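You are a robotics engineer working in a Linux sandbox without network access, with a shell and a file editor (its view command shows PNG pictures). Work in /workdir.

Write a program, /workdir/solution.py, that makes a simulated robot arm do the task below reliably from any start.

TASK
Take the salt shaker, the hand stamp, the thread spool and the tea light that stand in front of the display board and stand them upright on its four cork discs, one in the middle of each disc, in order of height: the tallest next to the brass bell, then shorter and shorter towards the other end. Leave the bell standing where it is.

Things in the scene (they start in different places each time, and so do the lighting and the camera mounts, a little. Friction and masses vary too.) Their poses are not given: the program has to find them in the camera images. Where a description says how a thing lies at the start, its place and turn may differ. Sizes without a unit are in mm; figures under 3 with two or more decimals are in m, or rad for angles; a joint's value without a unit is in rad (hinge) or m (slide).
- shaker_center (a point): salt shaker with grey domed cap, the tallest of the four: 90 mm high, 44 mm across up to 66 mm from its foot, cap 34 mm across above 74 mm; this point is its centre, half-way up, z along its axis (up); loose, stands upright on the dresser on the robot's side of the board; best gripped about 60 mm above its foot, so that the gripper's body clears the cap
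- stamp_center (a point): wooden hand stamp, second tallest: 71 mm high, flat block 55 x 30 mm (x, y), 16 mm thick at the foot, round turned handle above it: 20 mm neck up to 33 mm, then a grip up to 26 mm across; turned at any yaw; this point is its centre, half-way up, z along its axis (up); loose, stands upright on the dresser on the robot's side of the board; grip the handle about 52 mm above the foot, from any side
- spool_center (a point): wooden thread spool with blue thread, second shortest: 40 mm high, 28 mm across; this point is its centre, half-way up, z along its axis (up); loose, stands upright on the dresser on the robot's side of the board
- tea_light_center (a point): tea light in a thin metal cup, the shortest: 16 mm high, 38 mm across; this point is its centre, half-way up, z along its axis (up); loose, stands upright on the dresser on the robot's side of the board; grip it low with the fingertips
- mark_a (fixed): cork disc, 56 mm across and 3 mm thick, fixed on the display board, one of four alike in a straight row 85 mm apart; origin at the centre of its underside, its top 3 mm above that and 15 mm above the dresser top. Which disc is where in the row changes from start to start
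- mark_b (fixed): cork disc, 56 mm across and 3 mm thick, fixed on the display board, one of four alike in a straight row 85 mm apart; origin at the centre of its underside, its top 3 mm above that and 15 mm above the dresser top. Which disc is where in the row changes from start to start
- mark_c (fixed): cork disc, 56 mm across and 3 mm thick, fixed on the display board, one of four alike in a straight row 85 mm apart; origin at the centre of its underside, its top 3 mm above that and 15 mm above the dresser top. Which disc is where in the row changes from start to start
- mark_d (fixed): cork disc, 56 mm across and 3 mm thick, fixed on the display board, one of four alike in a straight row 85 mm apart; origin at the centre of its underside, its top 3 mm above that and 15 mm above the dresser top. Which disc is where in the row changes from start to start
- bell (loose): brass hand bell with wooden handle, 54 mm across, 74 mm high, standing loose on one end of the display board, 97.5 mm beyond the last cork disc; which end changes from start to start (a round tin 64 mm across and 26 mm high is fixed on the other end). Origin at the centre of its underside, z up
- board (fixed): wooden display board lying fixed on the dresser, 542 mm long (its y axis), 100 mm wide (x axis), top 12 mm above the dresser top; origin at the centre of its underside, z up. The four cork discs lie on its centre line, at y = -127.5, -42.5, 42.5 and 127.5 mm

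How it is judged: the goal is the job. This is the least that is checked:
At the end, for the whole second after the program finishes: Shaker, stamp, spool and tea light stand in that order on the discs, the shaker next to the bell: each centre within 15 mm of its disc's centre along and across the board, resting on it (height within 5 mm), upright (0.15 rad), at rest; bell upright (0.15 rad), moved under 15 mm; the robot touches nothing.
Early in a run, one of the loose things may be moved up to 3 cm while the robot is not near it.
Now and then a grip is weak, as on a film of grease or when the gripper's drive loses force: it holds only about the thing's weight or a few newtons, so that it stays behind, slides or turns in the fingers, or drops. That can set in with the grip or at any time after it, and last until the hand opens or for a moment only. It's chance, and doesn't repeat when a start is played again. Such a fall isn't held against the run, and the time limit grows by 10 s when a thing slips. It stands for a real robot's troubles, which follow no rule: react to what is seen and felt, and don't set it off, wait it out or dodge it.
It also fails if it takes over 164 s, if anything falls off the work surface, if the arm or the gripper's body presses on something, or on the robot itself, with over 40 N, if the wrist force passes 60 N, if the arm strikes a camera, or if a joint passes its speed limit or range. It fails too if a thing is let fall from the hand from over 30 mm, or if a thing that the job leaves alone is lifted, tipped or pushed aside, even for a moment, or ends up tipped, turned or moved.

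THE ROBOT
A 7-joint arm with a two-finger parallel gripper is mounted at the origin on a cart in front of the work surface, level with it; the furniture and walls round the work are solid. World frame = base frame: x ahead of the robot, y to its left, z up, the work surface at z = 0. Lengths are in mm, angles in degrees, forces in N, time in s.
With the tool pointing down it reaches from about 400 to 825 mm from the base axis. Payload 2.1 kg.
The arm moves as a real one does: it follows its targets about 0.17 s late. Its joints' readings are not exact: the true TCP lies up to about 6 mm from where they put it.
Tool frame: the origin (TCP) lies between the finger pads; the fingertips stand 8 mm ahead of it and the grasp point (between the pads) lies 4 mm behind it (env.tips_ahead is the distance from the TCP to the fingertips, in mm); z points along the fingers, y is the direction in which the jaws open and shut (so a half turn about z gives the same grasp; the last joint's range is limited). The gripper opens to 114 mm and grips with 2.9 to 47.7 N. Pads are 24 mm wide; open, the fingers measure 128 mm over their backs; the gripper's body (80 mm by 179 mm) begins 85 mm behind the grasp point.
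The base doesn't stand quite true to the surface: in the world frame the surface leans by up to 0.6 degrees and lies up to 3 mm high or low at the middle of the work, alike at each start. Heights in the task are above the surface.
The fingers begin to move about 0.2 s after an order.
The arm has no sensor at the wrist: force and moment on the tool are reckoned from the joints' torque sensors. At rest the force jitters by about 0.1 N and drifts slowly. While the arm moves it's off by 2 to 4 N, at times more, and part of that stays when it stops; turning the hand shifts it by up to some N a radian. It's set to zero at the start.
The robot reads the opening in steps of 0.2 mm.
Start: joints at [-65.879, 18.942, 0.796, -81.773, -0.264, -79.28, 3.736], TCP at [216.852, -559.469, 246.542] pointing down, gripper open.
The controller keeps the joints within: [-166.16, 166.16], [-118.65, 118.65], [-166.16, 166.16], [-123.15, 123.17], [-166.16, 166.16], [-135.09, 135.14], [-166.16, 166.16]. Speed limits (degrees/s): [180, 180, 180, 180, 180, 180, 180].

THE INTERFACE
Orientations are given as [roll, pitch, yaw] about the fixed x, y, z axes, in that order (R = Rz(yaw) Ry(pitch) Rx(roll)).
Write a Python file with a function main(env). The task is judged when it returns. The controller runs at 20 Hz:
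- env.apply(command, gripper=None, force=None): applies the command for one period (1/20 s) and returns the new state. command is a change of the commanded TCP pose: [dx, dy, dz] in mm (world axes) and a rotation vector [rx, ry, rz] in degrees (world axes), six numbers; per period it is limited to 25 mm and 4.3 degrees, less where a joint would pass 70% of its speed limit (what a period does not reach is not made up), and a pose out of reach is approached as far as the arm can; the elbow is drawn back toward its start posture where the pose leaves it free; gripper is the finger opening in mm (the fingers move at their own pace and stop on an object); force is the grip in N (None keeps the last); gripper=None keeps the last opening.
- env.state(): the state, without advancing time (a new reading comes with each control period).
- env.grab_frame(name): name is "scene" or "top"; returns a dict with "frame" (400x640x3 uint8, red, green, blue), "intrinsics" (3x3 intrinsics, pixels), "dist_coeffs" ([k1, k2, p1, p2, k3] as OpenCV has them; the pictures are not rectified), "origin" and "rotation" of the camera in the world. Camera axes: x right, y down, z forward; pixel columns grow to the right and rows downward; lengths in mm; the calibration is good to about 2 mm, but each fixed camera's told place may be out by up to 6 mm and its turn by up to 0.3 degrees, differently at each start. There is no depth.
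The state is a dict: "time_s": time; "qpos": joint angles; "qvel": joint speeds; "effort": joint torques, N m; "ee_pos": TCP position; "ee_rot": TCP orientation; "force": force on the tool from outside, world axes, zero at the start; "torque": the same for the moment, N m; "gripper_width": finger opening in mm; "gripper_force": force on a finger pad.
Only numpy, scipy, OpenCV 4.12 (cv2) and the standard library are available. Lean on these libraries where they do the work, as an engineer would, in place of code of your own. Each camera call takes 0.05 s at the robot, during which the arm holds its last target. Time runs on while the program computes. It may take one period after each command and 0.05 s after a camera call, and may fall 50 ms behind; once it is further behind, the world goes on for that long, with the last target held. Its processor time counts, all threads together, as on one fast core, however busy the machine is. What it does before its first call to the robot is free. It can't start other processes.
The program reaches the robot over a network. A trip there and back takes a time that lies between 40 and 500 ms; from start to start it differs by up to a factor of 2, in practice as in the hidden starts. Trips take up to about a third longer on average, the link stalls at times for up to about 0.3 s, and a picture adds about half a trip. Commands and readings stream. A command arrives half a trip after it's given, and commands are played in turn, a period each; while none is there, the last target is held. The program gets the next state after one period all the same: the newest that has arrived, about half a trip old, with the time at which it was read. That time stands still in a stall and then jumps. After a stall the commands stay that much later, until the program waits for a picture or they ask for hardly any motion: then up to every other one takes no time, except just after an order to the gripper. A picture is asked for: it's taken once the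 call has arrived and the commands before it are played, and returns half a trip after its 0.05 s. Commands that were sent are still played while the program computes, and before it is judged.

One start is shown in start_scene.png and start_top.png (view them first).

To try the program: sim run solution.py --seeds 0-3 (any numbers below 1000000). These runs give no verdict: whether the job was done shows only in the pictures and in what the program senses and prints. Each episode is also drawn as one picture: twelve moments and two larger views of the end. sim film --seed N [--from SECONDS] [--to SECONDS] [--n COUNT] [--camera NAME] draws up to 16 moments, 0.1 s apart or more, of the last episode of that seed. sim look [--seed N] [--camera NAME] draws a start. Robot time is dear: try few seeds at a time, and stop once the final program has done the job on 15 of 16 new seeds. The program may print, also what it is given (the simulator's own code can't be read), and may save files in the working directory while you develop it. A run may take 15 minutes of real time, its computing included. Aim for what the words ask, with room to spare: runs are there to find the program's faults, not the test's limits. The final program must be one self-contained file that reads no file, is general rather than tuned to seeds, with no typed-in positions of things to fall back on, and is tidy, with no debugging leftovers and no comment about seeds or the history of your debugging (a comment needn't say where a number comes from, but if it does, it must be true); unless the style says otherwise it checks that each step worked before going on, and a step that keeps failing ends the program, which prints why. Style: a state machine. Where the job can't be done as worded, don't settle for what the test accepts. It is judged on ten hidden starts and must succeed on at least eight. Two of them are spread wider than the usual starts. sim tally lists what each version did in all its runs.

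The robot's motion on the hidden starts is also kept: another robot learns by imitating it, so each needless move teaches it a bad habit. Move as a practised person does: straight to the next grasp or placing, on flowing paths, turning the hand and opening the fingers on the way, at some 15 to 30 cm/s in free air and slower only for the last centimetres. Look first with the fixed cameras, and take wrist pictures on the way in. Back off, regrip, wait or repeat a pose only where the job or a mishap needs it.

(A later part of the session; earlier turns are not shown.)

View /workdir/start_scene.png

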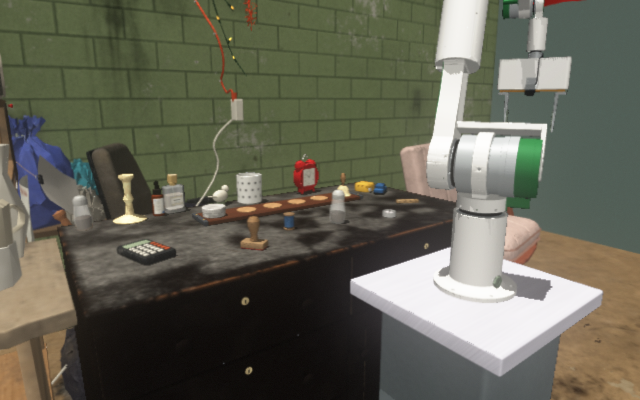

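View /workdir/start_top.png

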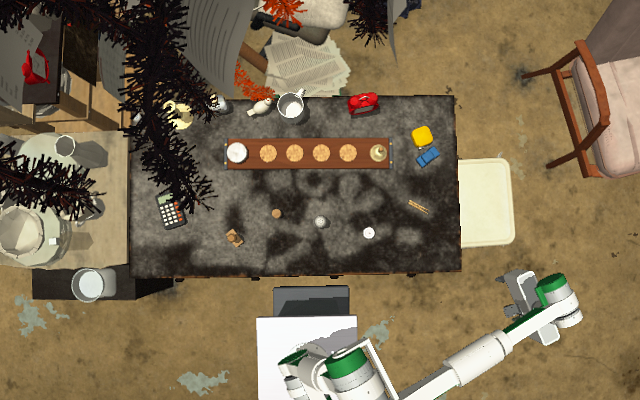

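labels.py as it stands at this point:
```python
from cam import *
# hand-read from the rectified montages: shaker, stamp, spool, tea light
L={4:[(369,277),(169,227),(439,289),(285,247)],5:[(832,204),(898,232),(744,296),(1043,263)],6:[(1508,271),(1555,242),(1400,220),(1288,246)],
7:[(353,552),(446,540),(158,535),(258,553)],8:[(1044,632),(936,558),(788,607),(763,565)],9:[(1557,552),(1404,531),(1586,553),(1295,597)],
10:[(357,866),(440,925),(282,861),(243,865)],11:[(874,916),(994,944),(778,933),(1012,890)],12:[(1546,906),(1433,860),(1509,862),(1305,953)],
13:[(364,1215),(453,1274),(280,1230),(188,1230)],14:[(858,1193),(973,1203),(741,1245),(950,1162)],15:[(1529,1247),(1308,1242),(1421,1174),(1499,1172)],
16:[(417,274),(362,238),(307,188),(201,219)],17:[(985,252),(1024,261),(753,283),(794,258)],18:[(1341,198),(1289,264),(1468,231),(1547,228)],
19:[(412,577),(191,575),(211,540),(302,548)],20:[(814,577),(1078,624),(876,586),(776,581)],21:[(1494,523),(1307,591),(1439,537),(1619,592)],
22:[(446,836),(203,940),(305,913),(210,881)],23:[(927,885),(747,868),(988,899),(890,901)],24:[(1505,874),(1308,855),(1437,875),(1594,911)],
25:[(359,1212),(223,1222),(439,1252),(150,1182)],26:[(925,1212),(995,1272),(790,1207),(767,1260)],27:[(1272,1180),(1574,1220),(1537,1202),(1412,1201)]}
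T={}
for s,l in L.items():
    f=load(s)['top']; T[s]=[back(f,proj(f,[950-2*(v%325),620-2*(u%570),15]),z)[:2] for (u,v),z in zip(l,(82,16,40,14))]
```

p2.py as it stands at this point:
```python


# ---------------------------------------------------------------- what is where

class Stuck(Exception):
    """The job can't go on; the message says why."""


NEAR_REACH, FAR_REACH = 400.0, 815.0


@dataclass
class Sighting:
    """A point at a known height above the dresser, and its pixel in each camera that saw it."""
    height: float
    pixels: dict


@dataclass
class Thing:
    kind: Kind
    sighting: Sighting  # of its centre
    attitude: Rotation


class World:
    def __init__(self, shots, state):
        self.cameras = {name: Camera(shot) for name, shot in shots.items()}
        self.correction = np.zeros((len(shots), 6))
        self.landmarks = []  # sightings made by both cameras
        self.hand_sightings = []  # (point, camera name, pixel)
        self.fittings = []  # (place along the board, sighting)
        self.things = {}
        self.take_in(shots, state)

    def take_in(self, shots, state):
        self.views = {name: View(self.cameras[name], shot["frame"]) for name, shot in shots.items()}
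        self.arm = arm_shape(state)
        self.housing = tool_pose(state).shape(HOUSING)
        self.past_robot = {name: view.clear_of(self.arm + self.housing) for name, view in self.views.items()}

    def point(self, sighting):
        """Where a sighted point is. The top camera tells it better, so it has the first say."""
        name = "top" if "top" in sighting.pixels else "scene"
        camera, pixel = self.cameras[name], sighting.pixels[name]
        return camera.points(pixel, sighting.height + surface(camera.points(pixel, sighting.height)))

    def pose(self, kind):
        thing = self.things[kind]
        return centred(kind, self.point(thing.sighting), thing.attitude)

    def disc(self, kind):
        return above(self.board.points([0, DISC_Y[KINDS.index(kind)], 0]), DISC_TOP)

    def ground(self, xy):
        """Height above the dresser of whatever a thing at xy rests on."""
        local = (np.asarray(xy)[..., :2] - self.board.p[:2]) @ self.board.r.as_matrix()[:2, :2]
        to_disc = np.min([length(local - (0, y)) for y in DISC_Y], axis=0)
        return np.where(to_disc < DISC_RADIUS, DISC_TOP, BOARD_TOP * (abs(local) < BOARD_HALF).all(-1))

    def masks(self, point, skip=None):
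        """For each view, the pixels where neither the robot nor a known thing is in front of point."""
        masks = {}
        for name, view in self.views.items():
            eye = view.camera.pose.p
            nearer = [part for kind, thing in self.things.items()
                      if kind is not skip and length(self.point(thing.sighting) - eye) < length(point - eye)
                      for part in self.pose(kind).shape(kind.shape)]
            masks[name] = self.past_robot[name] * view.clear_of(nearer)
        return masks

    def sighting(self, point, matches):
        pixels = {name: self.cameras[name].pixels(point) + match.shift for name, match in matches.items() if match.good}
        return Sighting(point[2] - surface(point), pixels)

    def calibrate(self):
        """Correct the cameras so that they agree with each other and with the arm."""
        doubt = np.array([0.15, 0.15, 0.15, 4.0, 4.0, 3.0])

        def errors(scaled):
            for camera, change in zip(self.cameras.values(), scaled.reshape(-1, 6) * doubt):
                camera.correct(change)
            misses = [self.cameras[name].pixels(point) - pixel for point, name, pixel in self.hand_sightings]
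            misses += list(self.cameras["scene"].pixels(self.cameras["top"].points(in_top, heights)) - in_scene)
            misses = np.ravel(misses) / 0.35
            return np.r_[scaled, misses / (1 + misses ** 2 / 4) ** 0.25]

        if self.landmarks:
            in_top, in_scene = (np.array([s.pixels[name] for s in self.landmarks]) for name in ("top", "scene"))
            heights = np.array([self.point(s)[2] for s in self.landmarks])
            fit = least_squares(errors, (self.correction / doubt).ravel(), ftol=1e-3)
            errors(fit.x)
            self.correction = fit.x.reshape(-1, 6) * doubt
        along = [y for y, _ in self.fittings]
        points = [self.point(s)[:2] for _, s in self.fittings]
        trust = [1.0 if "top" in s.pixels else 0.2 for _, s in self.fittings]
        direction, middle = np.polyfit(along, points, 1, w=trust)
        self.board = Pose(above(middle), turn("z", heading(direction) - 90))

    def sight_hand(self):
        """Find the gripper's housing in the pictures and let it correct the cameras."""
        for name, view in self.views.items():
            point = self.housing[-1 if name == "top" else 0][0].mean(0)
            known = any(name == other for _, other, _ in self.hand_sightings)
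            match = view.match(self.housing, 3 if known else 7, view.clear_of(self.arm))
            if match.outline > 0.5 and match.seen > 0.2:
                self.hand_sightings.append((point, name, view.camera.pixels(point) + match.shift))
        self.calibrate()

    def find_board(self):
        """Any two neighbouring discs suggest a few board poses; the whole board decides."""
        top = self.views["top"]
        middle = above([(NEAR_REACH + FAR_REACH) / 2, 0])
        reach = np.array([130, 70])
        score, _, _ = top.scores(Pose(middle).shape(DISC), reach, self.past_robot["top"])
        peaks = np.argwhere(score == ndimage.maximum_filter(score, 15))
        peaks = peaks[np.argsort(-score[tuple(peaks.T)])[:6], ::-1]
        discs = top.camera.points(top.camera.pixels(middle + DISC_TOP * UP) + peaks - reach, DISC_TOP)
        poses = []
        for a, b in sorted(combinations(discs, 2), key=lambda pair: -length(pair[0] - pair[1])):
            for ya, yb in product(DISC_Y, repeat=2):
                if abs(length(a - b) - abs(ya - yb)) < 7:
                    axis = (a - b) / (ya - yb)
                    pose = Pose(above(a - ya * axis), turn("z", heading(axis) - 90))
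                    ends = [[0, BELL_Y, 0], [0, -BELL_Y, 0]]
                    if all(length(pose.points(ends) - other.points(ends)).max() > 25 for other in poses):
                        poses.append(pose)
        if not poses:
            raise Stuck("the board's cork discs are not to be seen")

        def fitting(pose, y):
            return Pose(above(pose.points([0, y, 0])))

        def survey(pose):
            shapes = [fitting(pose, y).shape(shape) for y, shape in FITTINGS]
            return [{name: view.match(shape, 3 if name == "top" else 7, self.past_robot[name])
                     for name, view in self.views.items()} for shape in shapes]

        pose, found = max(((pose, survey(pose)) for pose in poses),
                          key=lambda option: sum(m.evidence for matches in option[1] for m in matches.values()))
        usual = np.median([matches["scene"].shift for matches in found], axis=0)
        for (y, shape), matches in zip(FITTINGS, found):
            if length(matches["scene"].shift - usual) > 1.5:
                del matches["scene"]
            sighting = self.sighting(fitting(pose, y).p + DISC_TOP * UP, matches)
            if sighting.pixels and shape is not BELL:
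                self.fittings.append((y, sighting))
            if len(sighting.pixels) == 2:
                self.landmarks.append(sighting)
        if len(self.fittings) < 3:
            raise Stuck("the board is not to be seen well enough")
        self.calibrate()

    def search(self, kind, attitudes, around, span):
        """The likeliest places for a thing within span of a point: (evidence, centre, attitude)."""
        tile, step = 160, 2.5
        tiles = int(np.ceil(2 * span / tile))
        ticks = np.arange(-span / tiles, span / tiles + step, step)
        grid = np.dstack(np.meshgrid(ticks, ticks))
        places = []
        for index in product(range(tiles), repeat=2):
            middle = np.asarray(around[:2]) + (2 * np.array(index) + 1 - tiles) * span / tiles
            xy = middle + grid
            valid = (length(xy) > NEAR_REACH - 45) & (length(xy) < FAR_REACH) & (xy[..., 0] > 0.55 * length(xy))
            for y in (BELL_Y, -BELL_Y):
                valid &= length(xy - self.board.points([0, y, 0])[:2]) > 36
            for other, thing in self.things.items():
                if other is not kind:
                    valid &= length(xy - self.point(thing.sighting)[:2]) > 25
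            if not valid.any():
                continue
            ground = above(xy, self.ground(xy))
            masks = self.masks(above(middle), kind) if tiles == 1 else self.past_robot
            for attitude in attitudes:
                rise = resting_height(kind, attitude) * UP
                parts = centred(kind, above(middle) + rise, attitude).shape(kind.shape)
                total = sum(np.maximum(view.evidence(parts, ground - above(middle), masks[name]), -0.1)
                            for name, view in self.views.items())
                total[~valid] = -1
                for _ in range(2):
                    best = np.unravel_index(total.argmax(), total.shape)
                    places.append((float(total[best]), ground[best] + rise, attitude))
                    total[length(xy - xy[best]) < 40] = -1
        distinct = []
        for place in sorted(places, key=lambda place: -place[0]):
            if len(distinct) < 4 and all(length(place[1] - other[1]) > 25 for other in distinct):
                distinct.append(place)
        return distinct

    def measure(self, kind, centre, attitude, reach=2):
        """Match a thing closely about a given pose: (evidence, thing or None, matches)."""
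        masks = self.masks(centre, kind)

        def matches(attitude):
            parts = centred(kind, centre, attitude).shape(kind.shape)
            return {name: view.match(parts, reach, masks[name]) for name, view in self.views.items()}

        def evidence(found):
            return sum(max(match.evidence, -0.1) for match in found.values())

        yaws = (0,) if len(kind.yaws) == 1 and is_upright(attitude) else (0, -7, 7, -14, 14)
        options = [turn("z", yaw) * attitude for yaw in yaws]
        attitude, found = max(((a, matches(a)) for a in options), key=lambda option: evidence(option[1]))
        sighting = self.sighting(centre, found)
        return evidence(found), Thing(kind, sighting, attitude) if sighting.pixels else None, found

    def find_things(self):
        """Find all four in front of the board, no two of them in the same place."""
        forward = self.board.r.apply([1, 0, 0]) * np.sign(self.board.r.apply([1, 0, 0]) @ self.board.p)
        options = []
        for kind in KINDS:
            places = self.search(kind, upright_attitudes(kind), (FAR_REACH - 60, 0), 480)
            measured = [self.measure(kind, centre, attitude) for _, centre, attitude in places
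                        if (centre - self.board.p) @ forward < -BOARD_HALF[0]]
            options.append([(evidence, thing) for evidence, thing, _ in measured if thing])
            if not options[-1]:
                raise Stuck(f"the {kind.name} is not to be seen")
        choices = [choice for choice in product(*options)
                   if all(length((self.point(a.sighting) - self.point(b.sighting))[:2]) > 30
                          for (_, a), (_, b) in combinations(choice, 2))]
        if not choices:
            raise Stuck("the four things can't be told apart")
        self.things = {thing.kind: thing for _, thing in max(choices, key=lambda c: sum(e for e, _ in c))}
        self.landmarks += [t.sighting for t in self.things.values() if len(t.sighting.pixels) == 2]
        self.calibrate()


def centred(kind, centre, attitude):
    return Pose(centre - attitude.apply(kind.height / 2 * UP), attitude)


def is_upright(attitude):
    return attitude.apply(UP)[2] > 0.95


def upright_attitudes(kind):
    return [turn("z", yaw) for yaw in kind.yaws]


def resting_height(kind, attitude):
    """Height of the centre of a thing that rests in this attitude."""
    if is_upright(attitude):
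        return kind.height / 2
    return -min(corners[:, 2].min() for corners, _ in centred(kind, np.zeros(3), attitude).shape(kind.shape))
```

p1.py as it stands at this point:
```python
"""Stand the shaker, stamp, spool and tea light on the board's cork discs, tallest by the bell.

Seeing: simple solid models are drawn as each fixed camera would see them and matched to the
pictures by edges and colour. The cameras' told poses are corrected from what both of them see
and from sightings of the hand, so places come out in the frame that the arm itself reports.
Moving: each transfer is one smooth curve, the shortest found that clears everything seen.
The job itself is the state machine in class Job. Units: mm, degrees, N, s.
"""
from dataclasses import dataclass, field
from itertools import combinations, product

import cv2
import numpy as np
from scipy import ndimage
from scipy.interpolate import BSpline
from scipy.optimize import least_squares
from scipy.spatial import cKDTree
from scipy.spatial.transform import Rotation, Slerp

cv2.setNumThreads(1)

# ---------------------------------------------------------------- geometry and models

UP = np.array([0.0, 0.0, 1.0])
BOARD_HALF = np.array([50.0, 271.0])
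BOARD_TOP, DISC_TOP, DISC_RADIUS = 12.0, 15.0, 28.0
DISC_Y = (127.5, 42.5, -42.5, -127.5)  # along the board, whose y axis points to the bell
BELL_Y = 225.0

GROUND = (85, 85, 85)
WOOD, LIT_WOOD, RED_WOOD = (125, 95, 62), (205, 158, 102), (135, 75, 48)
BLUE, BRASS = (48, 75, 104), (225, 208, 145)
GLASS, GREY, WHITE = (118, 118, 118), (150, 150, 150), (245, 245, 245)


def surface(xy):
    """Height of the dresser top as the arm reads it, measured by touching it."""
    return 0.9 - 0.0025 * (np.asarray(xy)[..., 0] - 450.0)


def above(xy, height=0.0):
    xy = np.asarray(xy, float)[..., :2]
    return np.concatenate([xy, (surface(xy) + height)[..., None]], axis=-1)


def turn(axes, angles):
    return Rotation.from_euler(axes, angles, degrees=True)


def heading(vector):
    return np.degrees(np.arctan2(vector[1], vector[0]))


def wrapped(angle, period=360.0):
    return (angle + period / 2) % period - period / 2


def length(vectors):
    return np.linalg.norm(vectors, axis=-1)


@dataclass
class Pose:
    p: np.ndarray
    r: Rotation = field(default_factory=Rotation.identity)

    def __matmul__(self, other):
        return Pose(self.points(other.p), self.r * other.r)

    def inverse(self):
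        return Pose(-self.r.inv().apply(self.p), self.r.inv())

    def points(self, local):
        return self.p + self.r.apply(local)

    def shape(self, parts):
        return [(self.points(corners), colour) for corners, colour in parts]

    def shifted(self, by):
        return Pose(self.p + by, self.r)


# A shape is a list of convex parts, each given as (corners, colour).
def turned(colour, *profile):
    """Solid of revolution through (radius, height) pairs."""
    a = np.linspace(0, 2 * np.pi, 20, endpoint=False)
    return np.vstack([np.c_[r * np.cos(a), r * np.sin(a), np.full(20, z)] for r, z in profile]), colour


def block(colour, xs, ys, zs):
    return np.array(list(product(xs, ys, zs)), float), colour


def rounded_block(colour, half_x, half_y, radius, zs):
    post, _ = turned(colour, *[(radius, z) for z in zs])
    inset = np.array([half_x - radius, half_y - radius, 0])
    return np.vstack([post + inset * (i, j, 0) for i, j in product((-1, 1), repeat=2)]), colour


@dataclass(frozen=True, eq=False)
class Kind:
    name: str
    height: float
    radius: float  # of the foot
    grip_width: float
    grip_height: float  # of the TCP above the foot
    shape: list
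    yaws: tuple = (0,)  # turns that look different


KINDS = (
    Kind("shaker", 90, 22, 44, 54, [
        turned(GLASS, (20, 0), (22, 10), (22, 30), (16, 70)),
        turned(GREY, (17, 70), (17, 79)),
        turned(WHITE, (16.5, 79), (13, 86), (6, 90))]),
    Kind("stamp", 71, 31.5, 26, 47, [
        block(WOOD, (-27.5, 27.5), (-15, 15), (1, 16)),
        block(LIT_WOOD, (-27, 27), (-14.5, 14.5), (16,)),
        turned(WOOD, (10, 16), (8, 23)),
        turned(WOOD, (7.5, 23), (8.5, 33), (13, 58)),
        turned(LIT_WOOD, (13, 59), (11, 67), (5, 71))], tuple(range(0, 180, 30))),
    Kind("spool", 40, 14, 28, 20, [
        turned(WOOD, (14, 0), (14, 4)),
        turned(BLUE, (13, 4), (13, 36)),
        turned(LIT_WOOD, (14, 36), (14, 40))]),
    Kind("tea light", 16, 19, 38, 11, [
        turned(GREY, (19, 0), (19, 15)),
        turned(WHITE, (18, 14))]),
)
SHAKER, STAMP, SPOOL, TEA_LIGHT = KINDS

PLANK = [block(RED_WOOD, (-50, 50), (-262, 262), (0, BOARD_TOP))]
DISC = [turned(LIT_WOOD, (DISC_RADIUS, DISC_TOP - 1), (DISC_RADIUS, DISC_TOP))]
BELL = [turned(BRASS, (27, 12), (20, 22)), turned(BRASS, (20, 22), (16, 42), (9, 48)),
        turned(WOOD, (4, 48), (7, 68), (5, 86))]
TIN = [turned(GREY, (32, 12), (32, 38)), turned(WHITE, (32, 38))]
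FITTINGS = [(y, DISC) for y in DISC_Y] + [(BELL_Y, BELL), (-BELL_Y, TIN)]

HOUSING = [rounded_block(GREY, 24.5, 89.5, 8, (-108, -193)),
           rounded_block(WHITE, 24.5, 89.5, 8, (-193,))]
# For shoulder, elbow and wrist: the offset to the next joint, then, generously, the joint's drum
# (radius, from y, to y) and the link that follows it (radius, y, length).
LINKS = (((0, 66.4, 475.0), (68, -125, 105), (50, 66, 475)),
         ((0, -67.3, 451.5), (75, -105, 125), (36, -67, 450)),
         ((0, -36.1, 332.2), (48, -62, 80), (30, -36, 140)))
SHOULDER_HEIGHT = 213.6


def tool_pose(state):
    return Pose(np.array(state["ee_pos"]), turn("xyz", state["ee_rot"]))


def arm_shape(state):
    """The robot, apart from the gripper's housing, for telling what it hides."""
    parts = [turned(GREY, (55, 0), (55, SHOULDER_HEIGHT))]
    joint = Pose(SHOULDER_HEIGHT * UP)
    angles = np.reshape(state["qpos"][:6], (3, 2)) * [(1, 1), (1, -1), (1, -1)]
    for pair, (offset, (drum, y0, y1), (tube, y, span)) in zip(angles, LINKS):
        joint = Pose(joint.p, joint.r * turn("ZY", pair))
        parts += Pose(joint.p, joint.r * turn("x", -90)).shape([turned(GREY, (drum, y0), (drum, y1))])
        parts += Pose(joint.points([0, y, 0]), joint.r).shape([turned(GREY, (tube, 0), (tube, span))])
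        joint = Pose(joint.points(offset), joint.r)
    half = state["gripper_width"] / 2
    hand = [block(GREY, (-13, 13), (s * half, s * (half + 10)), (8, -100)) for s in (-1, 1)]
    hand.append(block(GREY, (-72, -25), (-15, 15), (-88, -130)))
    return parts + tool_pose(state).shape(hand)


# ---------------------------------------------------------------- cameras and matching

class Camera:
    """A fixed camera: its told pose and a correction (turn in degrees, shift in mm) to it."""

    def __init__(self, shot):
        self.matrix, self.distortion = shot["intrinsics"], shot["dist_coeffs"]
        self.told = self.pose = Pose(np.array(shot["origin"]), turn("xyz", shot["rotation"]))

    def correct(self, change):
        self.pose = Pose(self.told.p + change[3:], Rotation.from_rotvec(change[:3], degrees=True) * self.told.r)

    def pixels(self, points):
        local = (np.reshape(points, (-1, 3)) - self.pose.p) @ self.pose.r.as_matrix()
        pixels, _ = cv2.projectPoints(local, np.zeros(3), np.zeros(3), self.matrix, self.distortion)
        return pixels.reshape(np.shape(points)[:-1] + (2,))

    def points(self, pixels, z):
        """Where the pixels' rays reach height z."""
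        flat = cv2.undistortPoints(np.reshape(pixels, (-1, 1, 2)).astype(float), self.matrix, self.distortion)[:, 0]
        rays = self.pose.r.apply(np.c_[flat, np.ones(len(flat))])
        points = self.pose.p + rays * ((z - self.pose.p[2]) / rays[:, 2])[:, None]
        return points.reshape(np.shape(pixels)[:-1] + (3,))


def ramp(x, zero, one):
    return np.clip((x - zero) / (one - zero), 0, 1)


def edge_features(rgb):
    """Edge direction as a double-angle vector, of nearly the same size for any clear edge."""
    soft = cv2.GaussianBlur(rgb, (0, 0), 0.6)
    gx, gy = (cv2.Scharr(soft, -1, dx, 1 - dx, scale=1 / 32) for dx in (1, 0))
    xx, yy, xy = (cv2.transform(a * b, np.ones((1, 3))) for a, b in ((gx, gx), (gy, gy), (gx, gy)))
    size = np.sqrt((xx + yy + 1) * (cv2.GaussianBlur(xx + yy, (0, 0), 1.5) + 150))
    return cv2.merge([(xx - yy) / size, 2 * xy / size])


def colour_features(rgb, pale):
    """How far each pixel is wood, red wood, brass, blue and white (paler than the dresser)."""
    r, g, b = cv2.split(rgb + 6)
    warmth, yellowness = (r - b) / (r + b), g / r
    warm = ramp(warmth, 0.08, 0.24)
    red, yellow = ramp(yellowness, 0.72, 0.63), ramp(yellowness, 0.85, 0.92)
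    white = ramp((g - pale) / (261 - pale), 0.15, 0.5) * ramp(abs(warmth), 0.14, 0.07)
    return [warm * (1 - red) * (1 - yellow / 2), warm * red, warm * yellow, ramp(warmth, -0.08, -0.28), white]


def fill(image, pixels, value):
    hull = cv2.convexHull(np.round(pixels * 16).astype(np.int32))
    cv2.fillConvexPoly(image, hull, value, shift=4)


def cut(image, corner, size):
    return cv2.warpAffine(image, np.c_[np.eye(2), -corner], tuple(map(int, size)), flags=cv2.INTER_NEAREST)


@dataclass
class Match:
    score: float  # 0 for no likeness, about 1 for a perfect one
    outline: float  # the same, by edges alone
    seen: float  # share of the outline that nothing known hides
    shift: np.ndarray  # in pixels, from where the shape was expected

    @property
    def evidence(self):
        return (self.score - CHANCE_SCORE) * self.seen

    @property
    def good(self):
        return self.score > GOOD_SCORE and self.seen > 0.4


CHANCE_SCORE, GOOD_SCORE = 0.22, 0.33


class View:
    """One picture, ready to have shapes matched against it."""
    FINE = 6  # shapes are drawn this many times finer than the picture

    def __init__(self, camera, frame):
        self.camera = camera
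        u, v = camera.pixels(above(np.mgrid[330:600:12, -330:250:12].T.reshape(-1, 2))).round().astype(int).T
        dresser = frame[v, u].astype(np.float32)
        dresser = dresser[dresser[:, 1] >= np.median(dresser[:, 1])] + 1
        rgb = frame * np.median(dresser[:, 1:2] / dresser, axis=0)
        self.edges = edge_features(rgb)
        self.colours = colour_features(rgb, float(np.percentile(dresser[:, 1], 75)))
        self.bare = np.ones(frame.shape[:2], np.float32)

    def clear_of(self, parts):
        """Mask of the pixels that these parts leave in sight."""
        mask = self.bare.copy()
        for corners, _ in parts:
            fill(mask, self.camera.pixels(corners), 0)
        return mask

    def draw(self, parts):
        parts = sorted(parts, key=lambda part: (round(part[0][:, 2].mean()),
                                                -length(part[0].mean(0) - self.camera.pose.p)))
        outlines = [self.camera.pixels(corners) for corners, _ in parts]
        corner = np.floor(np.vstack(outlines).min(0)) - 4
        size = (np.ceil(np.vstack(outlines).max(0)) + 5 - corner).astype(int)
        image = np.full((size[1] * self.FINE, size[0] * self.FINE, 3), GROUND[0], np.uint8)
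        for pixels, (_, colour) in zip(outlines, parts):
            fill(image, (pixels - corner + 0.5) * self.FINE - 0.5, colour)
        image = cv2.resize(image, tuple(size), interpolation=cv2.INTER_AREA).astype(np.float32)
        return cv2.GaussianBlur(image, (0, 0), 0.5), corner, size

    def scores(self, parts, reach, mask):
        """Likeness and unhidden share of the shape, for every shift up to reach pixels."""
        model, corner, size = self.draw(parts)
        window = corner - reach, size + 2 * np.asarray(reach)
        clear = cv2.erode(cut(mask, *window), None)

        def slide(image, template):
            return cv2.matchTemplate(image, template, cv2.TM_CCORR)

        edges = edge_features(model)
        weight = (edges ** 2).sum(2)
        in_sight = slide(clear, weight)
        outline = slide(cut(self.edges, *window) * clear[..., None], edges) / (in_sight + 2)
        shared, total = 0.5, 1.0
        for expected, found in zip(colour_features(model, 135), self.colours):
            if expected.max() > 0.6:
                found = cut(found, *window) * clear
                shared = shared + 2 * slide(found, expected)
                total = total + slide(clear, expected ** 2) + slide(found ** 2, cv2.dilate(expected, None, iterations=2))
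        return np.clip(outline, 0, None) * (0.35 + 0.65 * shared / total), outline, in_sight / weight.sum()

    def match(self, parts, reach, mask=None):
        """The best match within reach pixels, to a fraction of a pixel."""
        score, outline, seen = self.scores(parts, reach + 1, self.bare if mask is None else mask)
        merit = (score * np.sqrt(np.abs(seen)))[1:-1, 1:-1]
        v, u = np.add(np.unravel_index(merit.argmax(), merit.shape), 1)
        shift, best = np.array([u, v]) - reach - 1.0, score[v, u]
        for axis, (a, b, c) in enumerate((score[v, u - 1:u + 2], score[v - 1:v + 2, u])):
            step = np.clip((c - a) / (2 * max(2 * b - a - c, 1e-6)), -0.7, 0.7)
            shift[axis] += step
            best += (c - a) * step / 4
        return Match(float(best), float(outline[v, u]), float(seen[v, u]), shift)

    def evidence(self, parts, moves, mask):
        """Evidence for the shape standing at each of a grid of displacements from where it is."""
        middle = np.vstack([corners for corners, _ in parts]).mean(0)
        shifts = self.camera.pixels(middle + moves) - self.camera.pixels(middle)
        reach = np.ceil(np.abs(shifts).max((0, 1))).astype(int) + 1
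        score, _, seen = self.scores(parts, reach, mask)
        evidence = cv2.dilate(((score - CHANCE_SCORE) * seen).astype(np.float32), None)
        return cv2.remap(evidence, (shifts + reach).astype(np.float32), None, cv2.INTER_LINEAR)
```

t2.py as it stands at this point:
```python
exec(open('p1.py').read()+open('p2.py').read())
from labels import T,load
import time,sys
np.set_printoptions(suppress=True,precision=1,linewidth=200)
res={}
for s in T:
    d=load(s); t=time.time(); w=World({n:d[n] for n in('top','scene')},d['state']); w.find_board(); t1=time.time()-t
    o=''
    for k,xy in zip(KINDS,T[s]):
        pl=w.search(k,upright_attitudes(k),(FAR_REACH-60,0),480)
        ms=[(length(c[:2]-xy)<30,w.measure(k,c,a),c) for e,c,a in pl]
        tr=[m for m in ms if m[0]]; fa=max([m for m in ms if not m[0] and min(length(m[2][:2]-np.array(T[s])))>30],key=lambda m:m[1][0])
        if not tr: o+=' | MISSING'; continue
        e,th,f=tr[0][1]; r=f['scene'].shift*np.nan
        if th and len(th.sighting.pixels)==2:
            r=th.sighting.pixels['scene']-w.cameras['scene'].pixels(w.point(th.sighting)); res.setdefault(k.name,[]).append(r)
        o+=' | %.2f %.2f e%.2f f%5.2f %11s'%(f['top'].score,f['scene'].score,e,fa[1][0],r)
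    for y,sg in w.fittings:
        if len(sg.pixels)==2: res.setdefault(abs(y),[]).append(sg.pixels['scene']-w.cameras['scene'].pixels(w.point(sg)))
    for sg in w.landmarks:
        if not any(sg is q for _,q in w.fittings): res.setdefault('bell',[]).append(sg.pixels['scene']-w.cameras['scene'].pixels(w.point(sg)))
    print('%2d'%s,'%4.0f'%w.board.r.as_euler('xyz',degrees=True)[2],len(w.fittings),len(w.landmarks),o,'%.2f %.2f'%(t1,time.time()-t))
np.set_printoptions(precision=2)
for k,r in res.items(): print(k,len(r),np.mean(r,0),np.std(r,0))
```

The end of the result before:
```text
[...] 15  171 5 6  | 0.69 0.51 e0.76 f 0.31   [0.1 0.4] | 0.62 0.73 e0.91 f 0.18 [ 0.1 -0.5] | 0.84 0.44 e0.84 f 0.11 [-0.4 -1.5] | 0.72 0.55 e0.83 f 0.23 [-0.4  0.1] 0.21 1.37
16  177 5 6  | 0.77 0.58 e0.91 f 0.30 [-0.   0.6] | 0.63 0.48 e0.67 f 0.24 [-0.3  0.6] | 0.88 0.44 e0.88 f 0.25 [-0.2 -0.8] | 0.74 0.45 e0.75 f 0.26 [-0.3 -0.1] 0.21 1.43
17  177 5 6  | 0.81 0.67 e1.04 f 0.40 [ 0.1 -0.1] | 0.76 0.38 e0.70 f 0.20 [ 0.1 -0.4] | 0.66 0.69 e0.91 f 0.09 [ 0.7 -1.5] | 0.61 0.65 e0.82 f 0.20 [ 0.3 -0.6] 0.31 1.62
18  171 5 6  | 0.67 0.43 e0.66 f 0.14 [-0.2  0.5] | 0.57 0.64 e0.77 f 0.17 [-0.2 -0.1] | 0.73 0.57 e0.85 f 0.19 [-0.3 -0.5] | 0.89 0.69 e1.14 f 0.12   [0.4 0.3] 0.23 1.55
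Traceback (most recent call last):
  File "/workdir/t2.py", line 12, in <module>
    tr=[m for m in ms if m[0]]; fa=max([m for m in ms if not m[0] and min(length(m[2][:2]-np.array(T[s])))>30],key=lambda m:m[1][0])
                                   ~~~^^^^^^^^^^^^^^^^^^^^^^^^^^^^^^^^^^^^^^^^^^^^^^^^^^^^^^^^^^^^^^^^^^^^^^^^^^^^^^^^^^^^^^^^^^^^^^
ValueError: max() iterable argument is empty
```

```bash
cd /workdir; cat >> labels.py <<'E'
T[7][2]=back(load(7)['scene'],[140+(1029-899.5)/899.5*330-1.5,165+(545-340.7)/340.7*125-2.5],20)[:2]
E
cat > t3.py <<'E'
exec(open('p1.py').read()+open('p2.py').read())
from labels import T,load
import pickle
acc={k:[] for k in KINDS}; mod={k:[] for k in KINDS}
for s in range(28):
    d=load(s); w=World({n:d[n] for n in('top','scene')},d['state']); w.find_board()
    cal=w.calibrate; w.calibrate=lambda:0; w.find_things()
    if s in T: print(s,[int(length(w.pose(k).p[:2]-xy)) for k,xy in zip(KINDS,T[s])],end=' ')
    for k in KINDS:
        if len(w.things[k].sighting.pixels)<2: continue
        P=w.pose(k); c=w.cameras['scene']; los=P.p-c.pose.p; side=np.cross(los,UP); side/=length(side)
        if P.p[1]<-150: continue
        a,z=np.meshgrid(np.arange(-40,40,.25),np.arange(100,-20,-.25)); uv=c.pixels(P.p+a[...,None]*side+z[...,None]*UP).astype(np.float32)
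        acc[k].append(cv2.remap(d['scene']['frame'],uv,None,cv2.INTER_CUBIC))
        im,corner,_=w.views['scene'].draw(P.shape(k.shape)); mod[k].append(cv2.remap(im,(uv-corner).astype(np.float32),None,cv2.INTER_CUBIC,borderValue=GROUND))
im=np.vstack([np.hstack([np.mean(A[k],0) for k in KINDS]) for A in(acc,mod)]).clip(0,255).astype(np.uint8)
im[::40,::8]=(255,0,0)
cv2.imwrite('m.png',im[...,::-1])
E
python3 t3.py
```

View /workdir/m.png

```text
4 [2, 0, 4, 4] 5 [4, 4, 5, 5] 6 [4, 3, 3, 5] 7 [3, 1, 16, 3] 8 [3, 2, 3, 4] 9 [4, 3, 3, 3] 10 [2, 2, 0, 2] 
Traceback (most recent call last):
  File "/workdir/t3.py", line 7, in <module>
    cal=w.calibrate; w.calibrate=lambda:0; w.find_things()
                                           ~~~~~~~~~~~~~^^
  File "<string>", line 540, in find_things
Stuck: the four things can't be told apart
```

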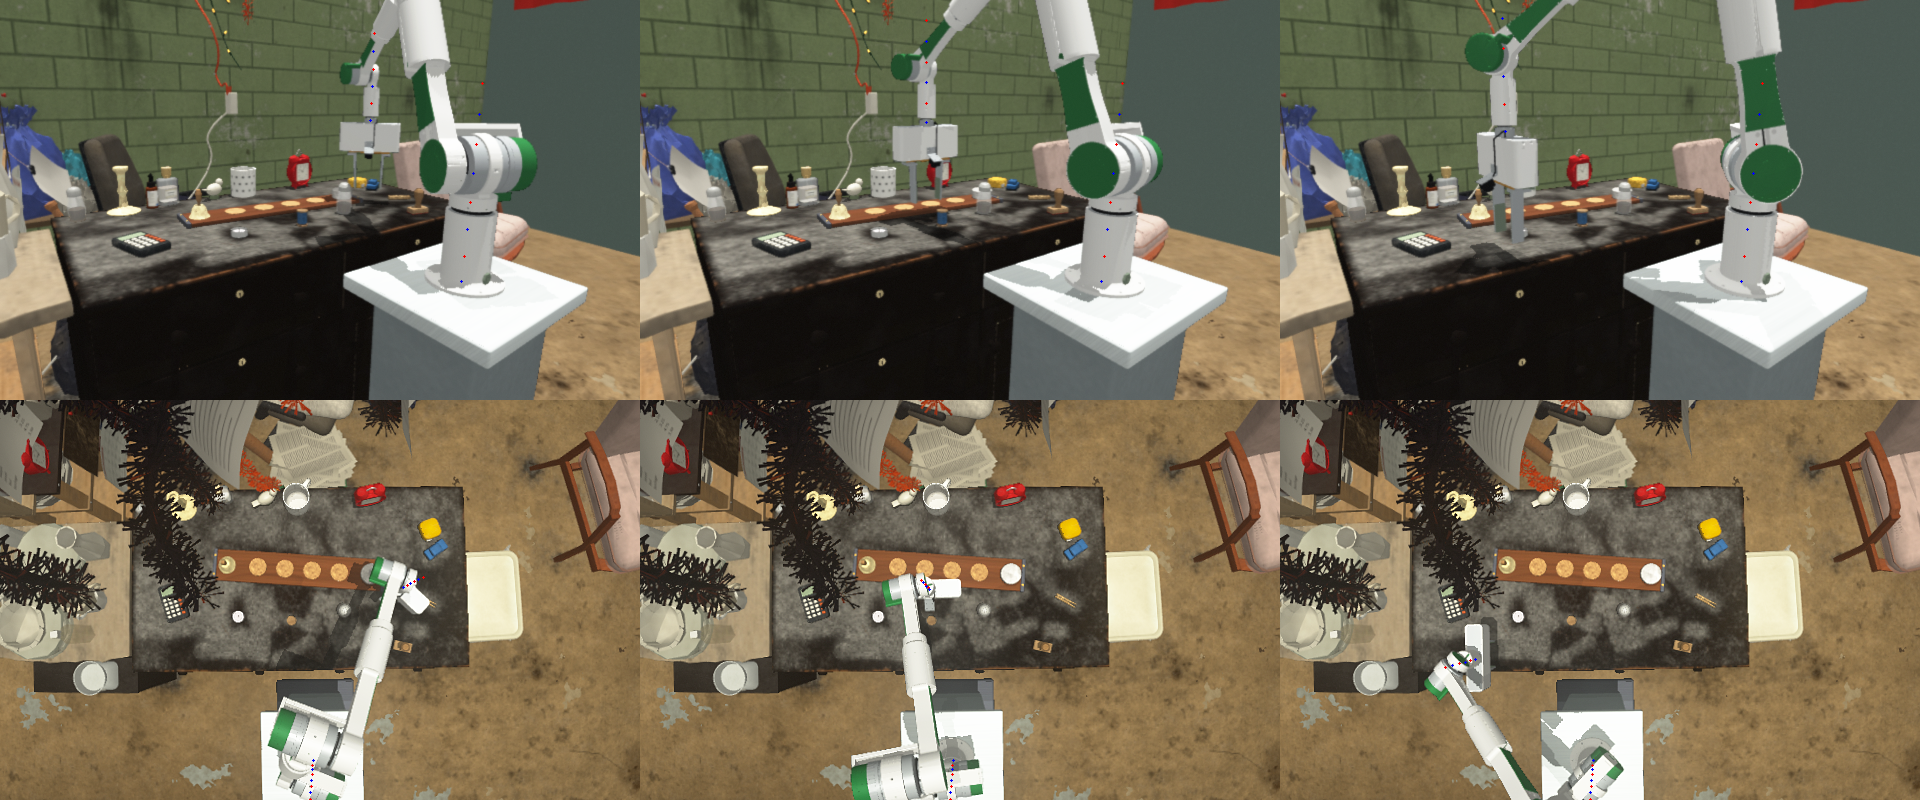

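```bash
cd /workdir; sed -i 's/@ forward < -BOARD_HALF\[0\]\]/@ forward < 2 * BOARD_HALF[0]]/' p2.py; python3 t3.py
```

View /workdir/m.png

```text
4 [2, 0, 4, 4] 5 [4, 4, 5, 5] 6 [4, 3, 3, 5] 7 [3, 1, 16, 3] 8 [3, 2, 3, 4] 9 [4, 3, 3, 3] 10 [2, 2, 0, 2] 11 [1, 2, 3, 3] 12 [3, 3, 3, 2] 13 [2, 2, 3, 2] 14 [1, 1, 1, 1] 15 [5, 4, 5, 5] 16 [3, 5, 4, 4] 17 [4, 6, 5, 6] 18 [4, 4, 4, 3] 19 [4, 6, 6, 6] 20 [3, 1, 3, 2] 21 [2, 4, 4, 2] 22 [1, 2, 1, 1] 23 [1, 0, 0, 2] 24 [0, 2, 2, 1] 25 [4, 4, 3, 5] 26 [2, 5, 4, 3] 27 [264, 5, 5, 120]
```

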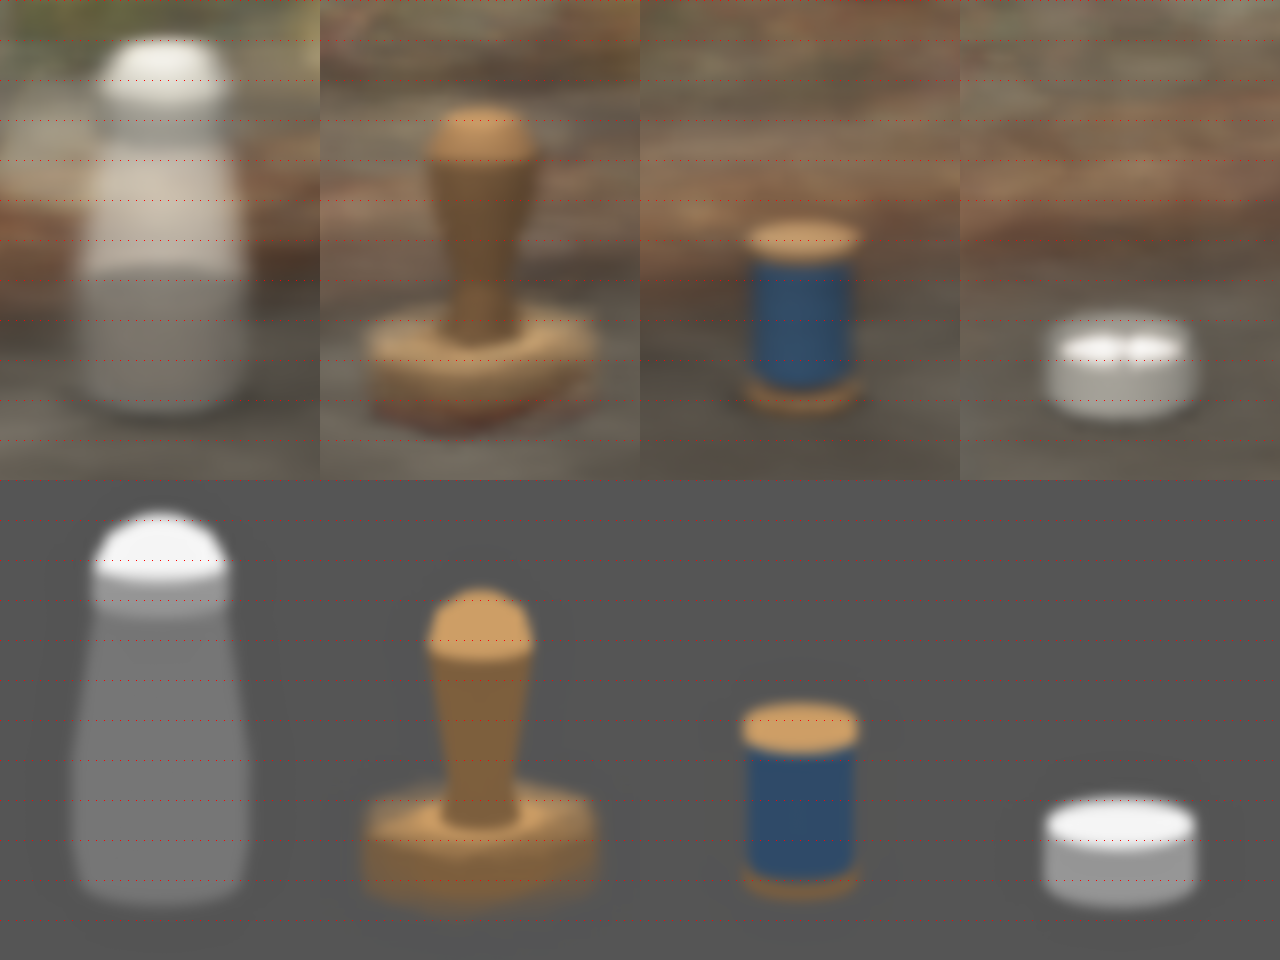

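```bash
cd /workdir; cat > ed.py <<'E'
def ed(f,*pairs):
    s=open(f).read()
    for a,b in zip(pairs[::2],pairs[1::2]):
        assert s.count(a)==1,(s.count(a),a)
        s=s.replace(a,b)
    open(f,'w').write(s)
E
python3 - <<'E'
from ed import ed
ed('p1.py',
"""        turned(GLASS, (20, 0), (22, 10), (22, 30), (16, 70)),
        turned(GREY, (17, 70), (17, 79)),
        turned(WHITE, (16.5, 79), (13, 86), (6, 90))]),""",
"""        turned(SALT, (18, 0), (21, 10), (21.5, 36)),
        turned(GLASS, (21, 38), (17, 68)),
        turned(GREY, (16, 67), (16.5, 78)),
        turned(WHITE, (16, 78), (13, 86), (7, 89))]),""",
"GLASS, GREY, WHITE = (118, 118, 118), (150, 150, 150), (245, 245, 245)","SALT, GREY, GLASS, WHITE = ((level,) * 3 for level in (122, 150, 165, 245))",
"(8.5, 33), (13, 58)),","(8.5, 36), (13, 60)),",
"(13, 59), (11, 67), (5, 71)","(13, 62), (11, 68), (6, 72)",
"""(14, 0), (14, 4)),
        turned(BLUE, (13, 4), (13, 36)),
        turned(LIT_WOOD, (14, 36), (14, 40))""","""(14, 1), (14, 5)),
        turned(BLUE, (12.3, 6), (12.3, 38)),
        turned(LIT_WOOD, (14, 38.5), (14, 40))""",
"""(19, 0), (19, 15)),
        turned(WHITE, (18, 14))""","""(18.5, 1), (18.5, 16)),
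        turned(WHITE, (16.5, 13))""",
"white = ramp((g - pale) / (261 - pale), 0.15, 0.5) * ramp(abs(warmth), 0.14, 0.07)","white = ramp((g - pale) / (261 - pale), 0.15, 0.5) * ramp(abs(warmth + 0.02), 0.18, 0.1)",
"rgb = frame * np.median(dresser[:, 1:2] / dresser, axis=0)","rgb = np.minimum(frame * np.median(dresser[:, 1:2] / dresser, axis=0), 255)\n        pale, black = float(np.percentile(dresser[:, 1], 75)), np.percentile(frame[::4, ::4, 1], 1)",
"colour_features(rgb, float(np.percentile(dresser[:, 1], 75)))","colour_features(rgb, pale)\n        dark = (frame[..., 1] < black + 0.1 * (pale - black)).astype(np.float32)\n        self.murk = ramp(cv2.blur(dark, (11, 11)), 0.03, 0.2)  # where dark leaves hang in the way",
"""    shift: np.ndarray  # in pixels, from where the shape was expected

    @property
    def evidence(self):
        return (self.score - CHANCE_SCORE) * self.seen
""","""    evidence: float  # positive for the shape being there, negative against
    shift: np.ndarray  # in pixels, from where the shape was expected
""",
"0.22, 0.33","0.3, 0.33",
'''"""Likeness and unhidden share of the shape, for every shift up to reach pixels."""''','''"""Score, outline, seen and evidence, as in Match, for every shift up to reach pixels."""''',
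"        return np.clip(outline, 0, None) * (0.35 + 0.65 * shared / total), outline, in_sight / weight.sum()",
"""        score, seen = np.clip(outline, 0, None) * (0.35 + 0.65 * shared / total), in_sight / weight.sum()
        murk = cut(self.murk, window[0] + size // 2, window[1] - size + 1)
        return score, outline, seen, np.maximum(score - CHANCE_SCORE, murk * (CHANCE_SCORE + score / 2) - CHANCE_SCORE) * seen""",
"score, outline, seen = self.scores","score, outline, seen, evidence = self.scores",
"float(seen[v, u]), shift","float(seen[v, u]), float(evidence[v, u]), shift",
"""        score, _, seen = self.scores(parts, reach, mask)
        evidence = cv2.dilate(((score - CHANCE_SCORE) * seen).astype(np.float32), None)
""","""        evidence = cv2.dilate(self.scores(parts, reach, mask)[-1].astype(np.float32), None)
""")
ed('p2.py',"score, _, _ = top.scores(Pose(middle).shape(DISC), reach, self.past_robot[\"top\"])","score = top.scores(Pose(middle).shape(DISC), reach, self.past_robot[\"top\"])[0]",
"masks[name]), -0.1)","masks[name]), WORST[name])",
"sum(max(match.evidence, -0.1) for match in found.values())","sum(max(match.evidence, WORST[name]) for name, match in found.items())",
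"NEAR_REACH, FAR_REACH = 400.0, 815.0\n","NEAR_REACH, FAR_REACH = 400.0, 815.0\nWORST = {\"top\": -0.3, \"scene\": -0.1}  # least evidence from a view; in the low one things hide each other\n")
ed('t2.py',"fa=max([m for m in ms if not m[0] and min(length(m[2][:2]-np.array(T[s])))>30],key=lambda m:m[1][0])","fa=max([m[1][0] for m in ms if not m[0] and min(length(m[2][:2]-np.array(T[s])))>30]+[-1])","fa[1][0]","fa","e%.2f","e%5.2f")
E
python3 t2.py
```

```text
 4  171 5 6  | 0.55 0.62 e 0.55 f 0.16 [ 0.3 -0.3] | 0.18 0.51 e 0.08 f-0.02   [nan nan] | 0.92 0.54 e 0.82 f 0.00 [ 0.4 -1. ] | 0.88 0.70 e 0.94 f 0.01 [ 0.4 -0.3] 0.27 1.69
 5  175 5 5  | 0.73 0.46 e 0.55 f 0.06 [ 0.5 -0.1] | 0.61 0.42 e 0.43 f 0.10 [ 0.1 -0.2] | 0.80 0.76 e 0.92 f 0.10 [ 1.  -0.2] | 0.86 0.33 e 0.55 f 0.12   [nan nan] 0.26 1.66
 6   -2 5 5  | 0.60 0.70 e 0.68 f 0.06   [-0. -0.] | 0.80 0.49 e 0.65 f-0.03 [-0.3 -0. ] | 0.85 0.49 e 0.71 f-0.04 [-0.3 -0.3] | 0.80 0.63 e 0.80 f-0.04 [-0.2 -0.1] 0.27 1.71
 7  175 5 4  | 0.67 0.52 e 0.57 f 0.02   [ 0. -0.] | 0.77 0.53 e 0.66 f-0.01 [ 0.  -0.1] | 0.05 0.46 e 0.16 f-0.01   [nan nan] | 0.85 0.55 e 0.76 f 0.07 [-0.2 -0.1] 0.28 1.65
 8    6 5 5  | 0.80 0.46 e 0.49 f 0.07   [nan nan] | 0.68 0.64 e 0.71 f-0.01 [-0.   0.1] | 0.78 0.82 e 0.97 f 0.03   [0.  0.1] | 0.86 0.75 e 0.95 f 0.06 [-0.1  0.2] 0.34 1.71
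 9 -174 5 5  | 0.69 0.64 e 0.72 f 0.08   [0.5 0.1] | 0.77 0.63 e 0.77 f 0.15 [ 0.3 -0.1] | 0.95 0.65 e 0.95 f 0.10   [0.4 0. ] | 0.84 0.58 e 0.79 f 0.07   [0.1 0.4] 0.30 1.77
10   -7 5 5  | 0.68 0.76 e 0.81 f 0.22 [ 0.3 -0.1] | 0.72 0.49 e 0.52 f 0.00   [0.3 0.2] | 0.90 0.55 e 0.82 f 0.00 [-0.2 -0.4] | 0.90 0.74 e 1.02 f-0.06 [-0.1 -0.6] 0.25 1.60
11  -10 5 4  | 0.75 0.77 e 0.92 f 0.22 [ 0.8 -0.2] | 0.79 0.57 e 0.69 f 0.06 [-0.3 -0. ] | 0.74 0.69 e 0.81 f 0.16 [ 0.6 -0.3] | 0.91 0.73 e 0.98 f 0.07 [-0.3 -0.5] 0.25 1.61
12   -7 5 5  | 0.71 0.49 e 0.58 f-0.03   [0.3 0.1] | 0.82 0.61 e 0.79 f-0.02   [-0. -0.] | 0.82 0.49 e 0.71 f-0.02 [-0.3 -0.1] | 0.85 0.53 e 0.74 f 0.14   [0.8 0.4] 0.25 1.64
13   -5 5 6  | 0.72 0.59 e 0.69 f 0.20 [ 0.5 -0.1] | 0.85 0.84 e 0.86 f-0.01 [ 0.4 -0.3] | 0.80 0.69 e 0.82 f 0.03 [ 0.3 -0.1] | 0.89 0.77 e 1.03 f 0.07   [0.2 0.1] 0.24 1.60
14    8 5 5  | 0.85 0.59 e 0.84 f 0.08   [0.  0.1] | 0.63 0.45 e 0.48 f 0.05   [0.5 0.2] | 0.65 0.74 e 0.74 f 0.05 [-0.1 -0.3] | 0.88 0.73 e 0.97 f 0.13   [0.2 0.2] 0.35 1.86
15  171 5 6  | 0.62 0.51 e 0.49 f 0.12   [0.1 0.4] | 0.61 0.79 e 0.77 f 0.02 [ 0.1 -0.2] | 0.83 0.48 e 0.68 f-1.00 [-0.4 -0.3] | 0.86 0.64 e 0.86 f 0.13 [-0.4  0.1] 0.25 1.64
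16  177 5 6  | 0.70 0.60 e 0.65 f 0.09 [-0.2  0.5] | 0.63 0.50 e 0.49 f 0.09 [-0.1  0.7] | 0.87 0.49 e 0.76 f 0.10 [-0.1 -0.2] | 0.84 0.59 e 0.81 f 0.11 [-0.2 -0.2] 0.25 1.82
17  177 5 6  | 0.78 0.80 e 0.96 f 0.04 [ 0.1 -0. ] | 0.76 0.41 e 0.56 f 0.01 [ 0.1 -0.2] | 0.66 0.71 e 0.71 f-0.04 [ 0.6 -0.7] | 0.83 0.73 e 0.91 f 0.03 [ 0.1 -0.5] 0.36 1.99
18  171 5 6  | 0.61 0.51 e 0.50 f 0.17 [-0.2  0.1] | 0.58 0.68 e 0.64 f 0.01   [0.1 0. ] | 0.72 0.64 e 0.73 f-0.04 [-0.2  0.1] | 0.90 0.78 e 1.05 f-0.05   [0.3 0.2] 0.28 1.87
19   -9 5 6  | 0.71 0.77 e 0.85 f 0.23 [-0.4 -0.1] | 0.71 0.55 e 0.63 f 0.09 [ 0.2 -0.2] | 0.78 0.31 e 0.47 f 0.07   [nan nan] | 0.92 0.76 e 1.06 f 0.08 [-0.3 -0.5] 0.26 1.73
20 -180 5 5  | 0.78 0.64 e 0.77 f 0.05 [-0.7 -0.2] | 0.63 0.25 e 0.31 f 0.10   [nan nan] | 0.39 0.44 e 0.21 f 0.14   [0.1 0. ] | 0.77 0.82 e 0.92 f 0.10 [-0.4 -0.6] 0.26 1.77
21   -9 5 6  | 0.65 0.41 e 0.43 f 0.21 [ 0.5 -0.1] | 0.61 0.71 e 0.70 f-0.02 [ 1.2 -0.7] | 0.91 0.59 e 0.84 f 0.05 [-0.  -0.6] | 0.89 0.53 e 0.62 f 0.08   [nan nan] 0.26 1.75
22 -177 5 6  | 0.66 0.60 e 0.64 f 0.20 [ 0.1 -0.1] | 0.60 0.67 e 0.64 f 0.12 [ 0.  -0.1] | 0.83 0.74 e 0.93 f 0.09 [ 0.1 -0.1] | 0.86 0.75 e 0.97 f-0.06   [ 0. -0.] 0.27 1.65
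23   -8 5 5  | 0.69 0.58 e 0.64 f 0.17 [ 0.6 -0.3] | 0.38 0.53 e 0.30 f 0.02   [0.4 0.2] | 0.91 0.65 e 0.93 f 0.01 [ 0.1 -0.1] | 0.74 0.58 e 0.69 f-0.00 [ 0.2 -0.6] 0.25 1.63
24    0 5 6  | 0.54 0.37 e 0.30 f 0.10 [-0.5 -0. ] | 0.21 0.54 e 0.33 f 0.12   [nan nan] | 0.93 0.60 e 0.88 f 0.09 [-0.2 -0.2] | 0.89 0.55 e 0.81 f 0.11 [ 0.3 -0.1] 0.25 1.78
25   -3 5 6  | 0.63 0.44 e 0.42 f 0.07   [0.  0.3] | 0.74 0.48 e 0.56 f-0.01 [-0.4 -0.5] | 0.79 0.65 e 0.82 f 0.01 [-0.5 -0.2] | 0.22 0.55 e 0.27 f-0.06   [nan nan] 0.28 1.79
26 -176 5 6  | 0.61 0.45 e 0.43 f 0.01 [-0.1  0.1] | 0.77 0.60 e 0.73 f-0.02 [-0.1 -0. ] | 0.70 0.60 e 0.66 f 0.05 [ 0.4 -0.3] | 0.84 0.65 e 0.88 f-0.10 [ 0.  -0.1] 0.26 1.80
27  177 5 5  | 0.13 0.45 e 0.21 f 0.30   [nan nan] | 0.79 0.65 e 0.82 f 0.10 [ 0.  -0.1] | 0.81 0.61 e 0.76 f 0.07 [-0.  -0.1] | 0.91 0.83 e 1.12 f 0.10 [-0.1  0. ] 0.26 1.68
shaker 22 [ 0.12 -0.01] [0.36 0.21]
spool 22 [ 0.08 -0.24] [0.37 0.26]
tea light 21 [ 0.02 -0.12] [0.3  0.31]
127.5 45 [-0.01 -0.09] [0.21 0.1 ]
42.5 46 [-0.04 -0.08] [0.25 0.06]
225.0 20 [0.12 0.18] [0.15 0.15]
bell 19 [-0.01  0.4 ] [0.14 0.16]
stamp 21 [ 0.13 -0.06] [0.34 0.26]
```

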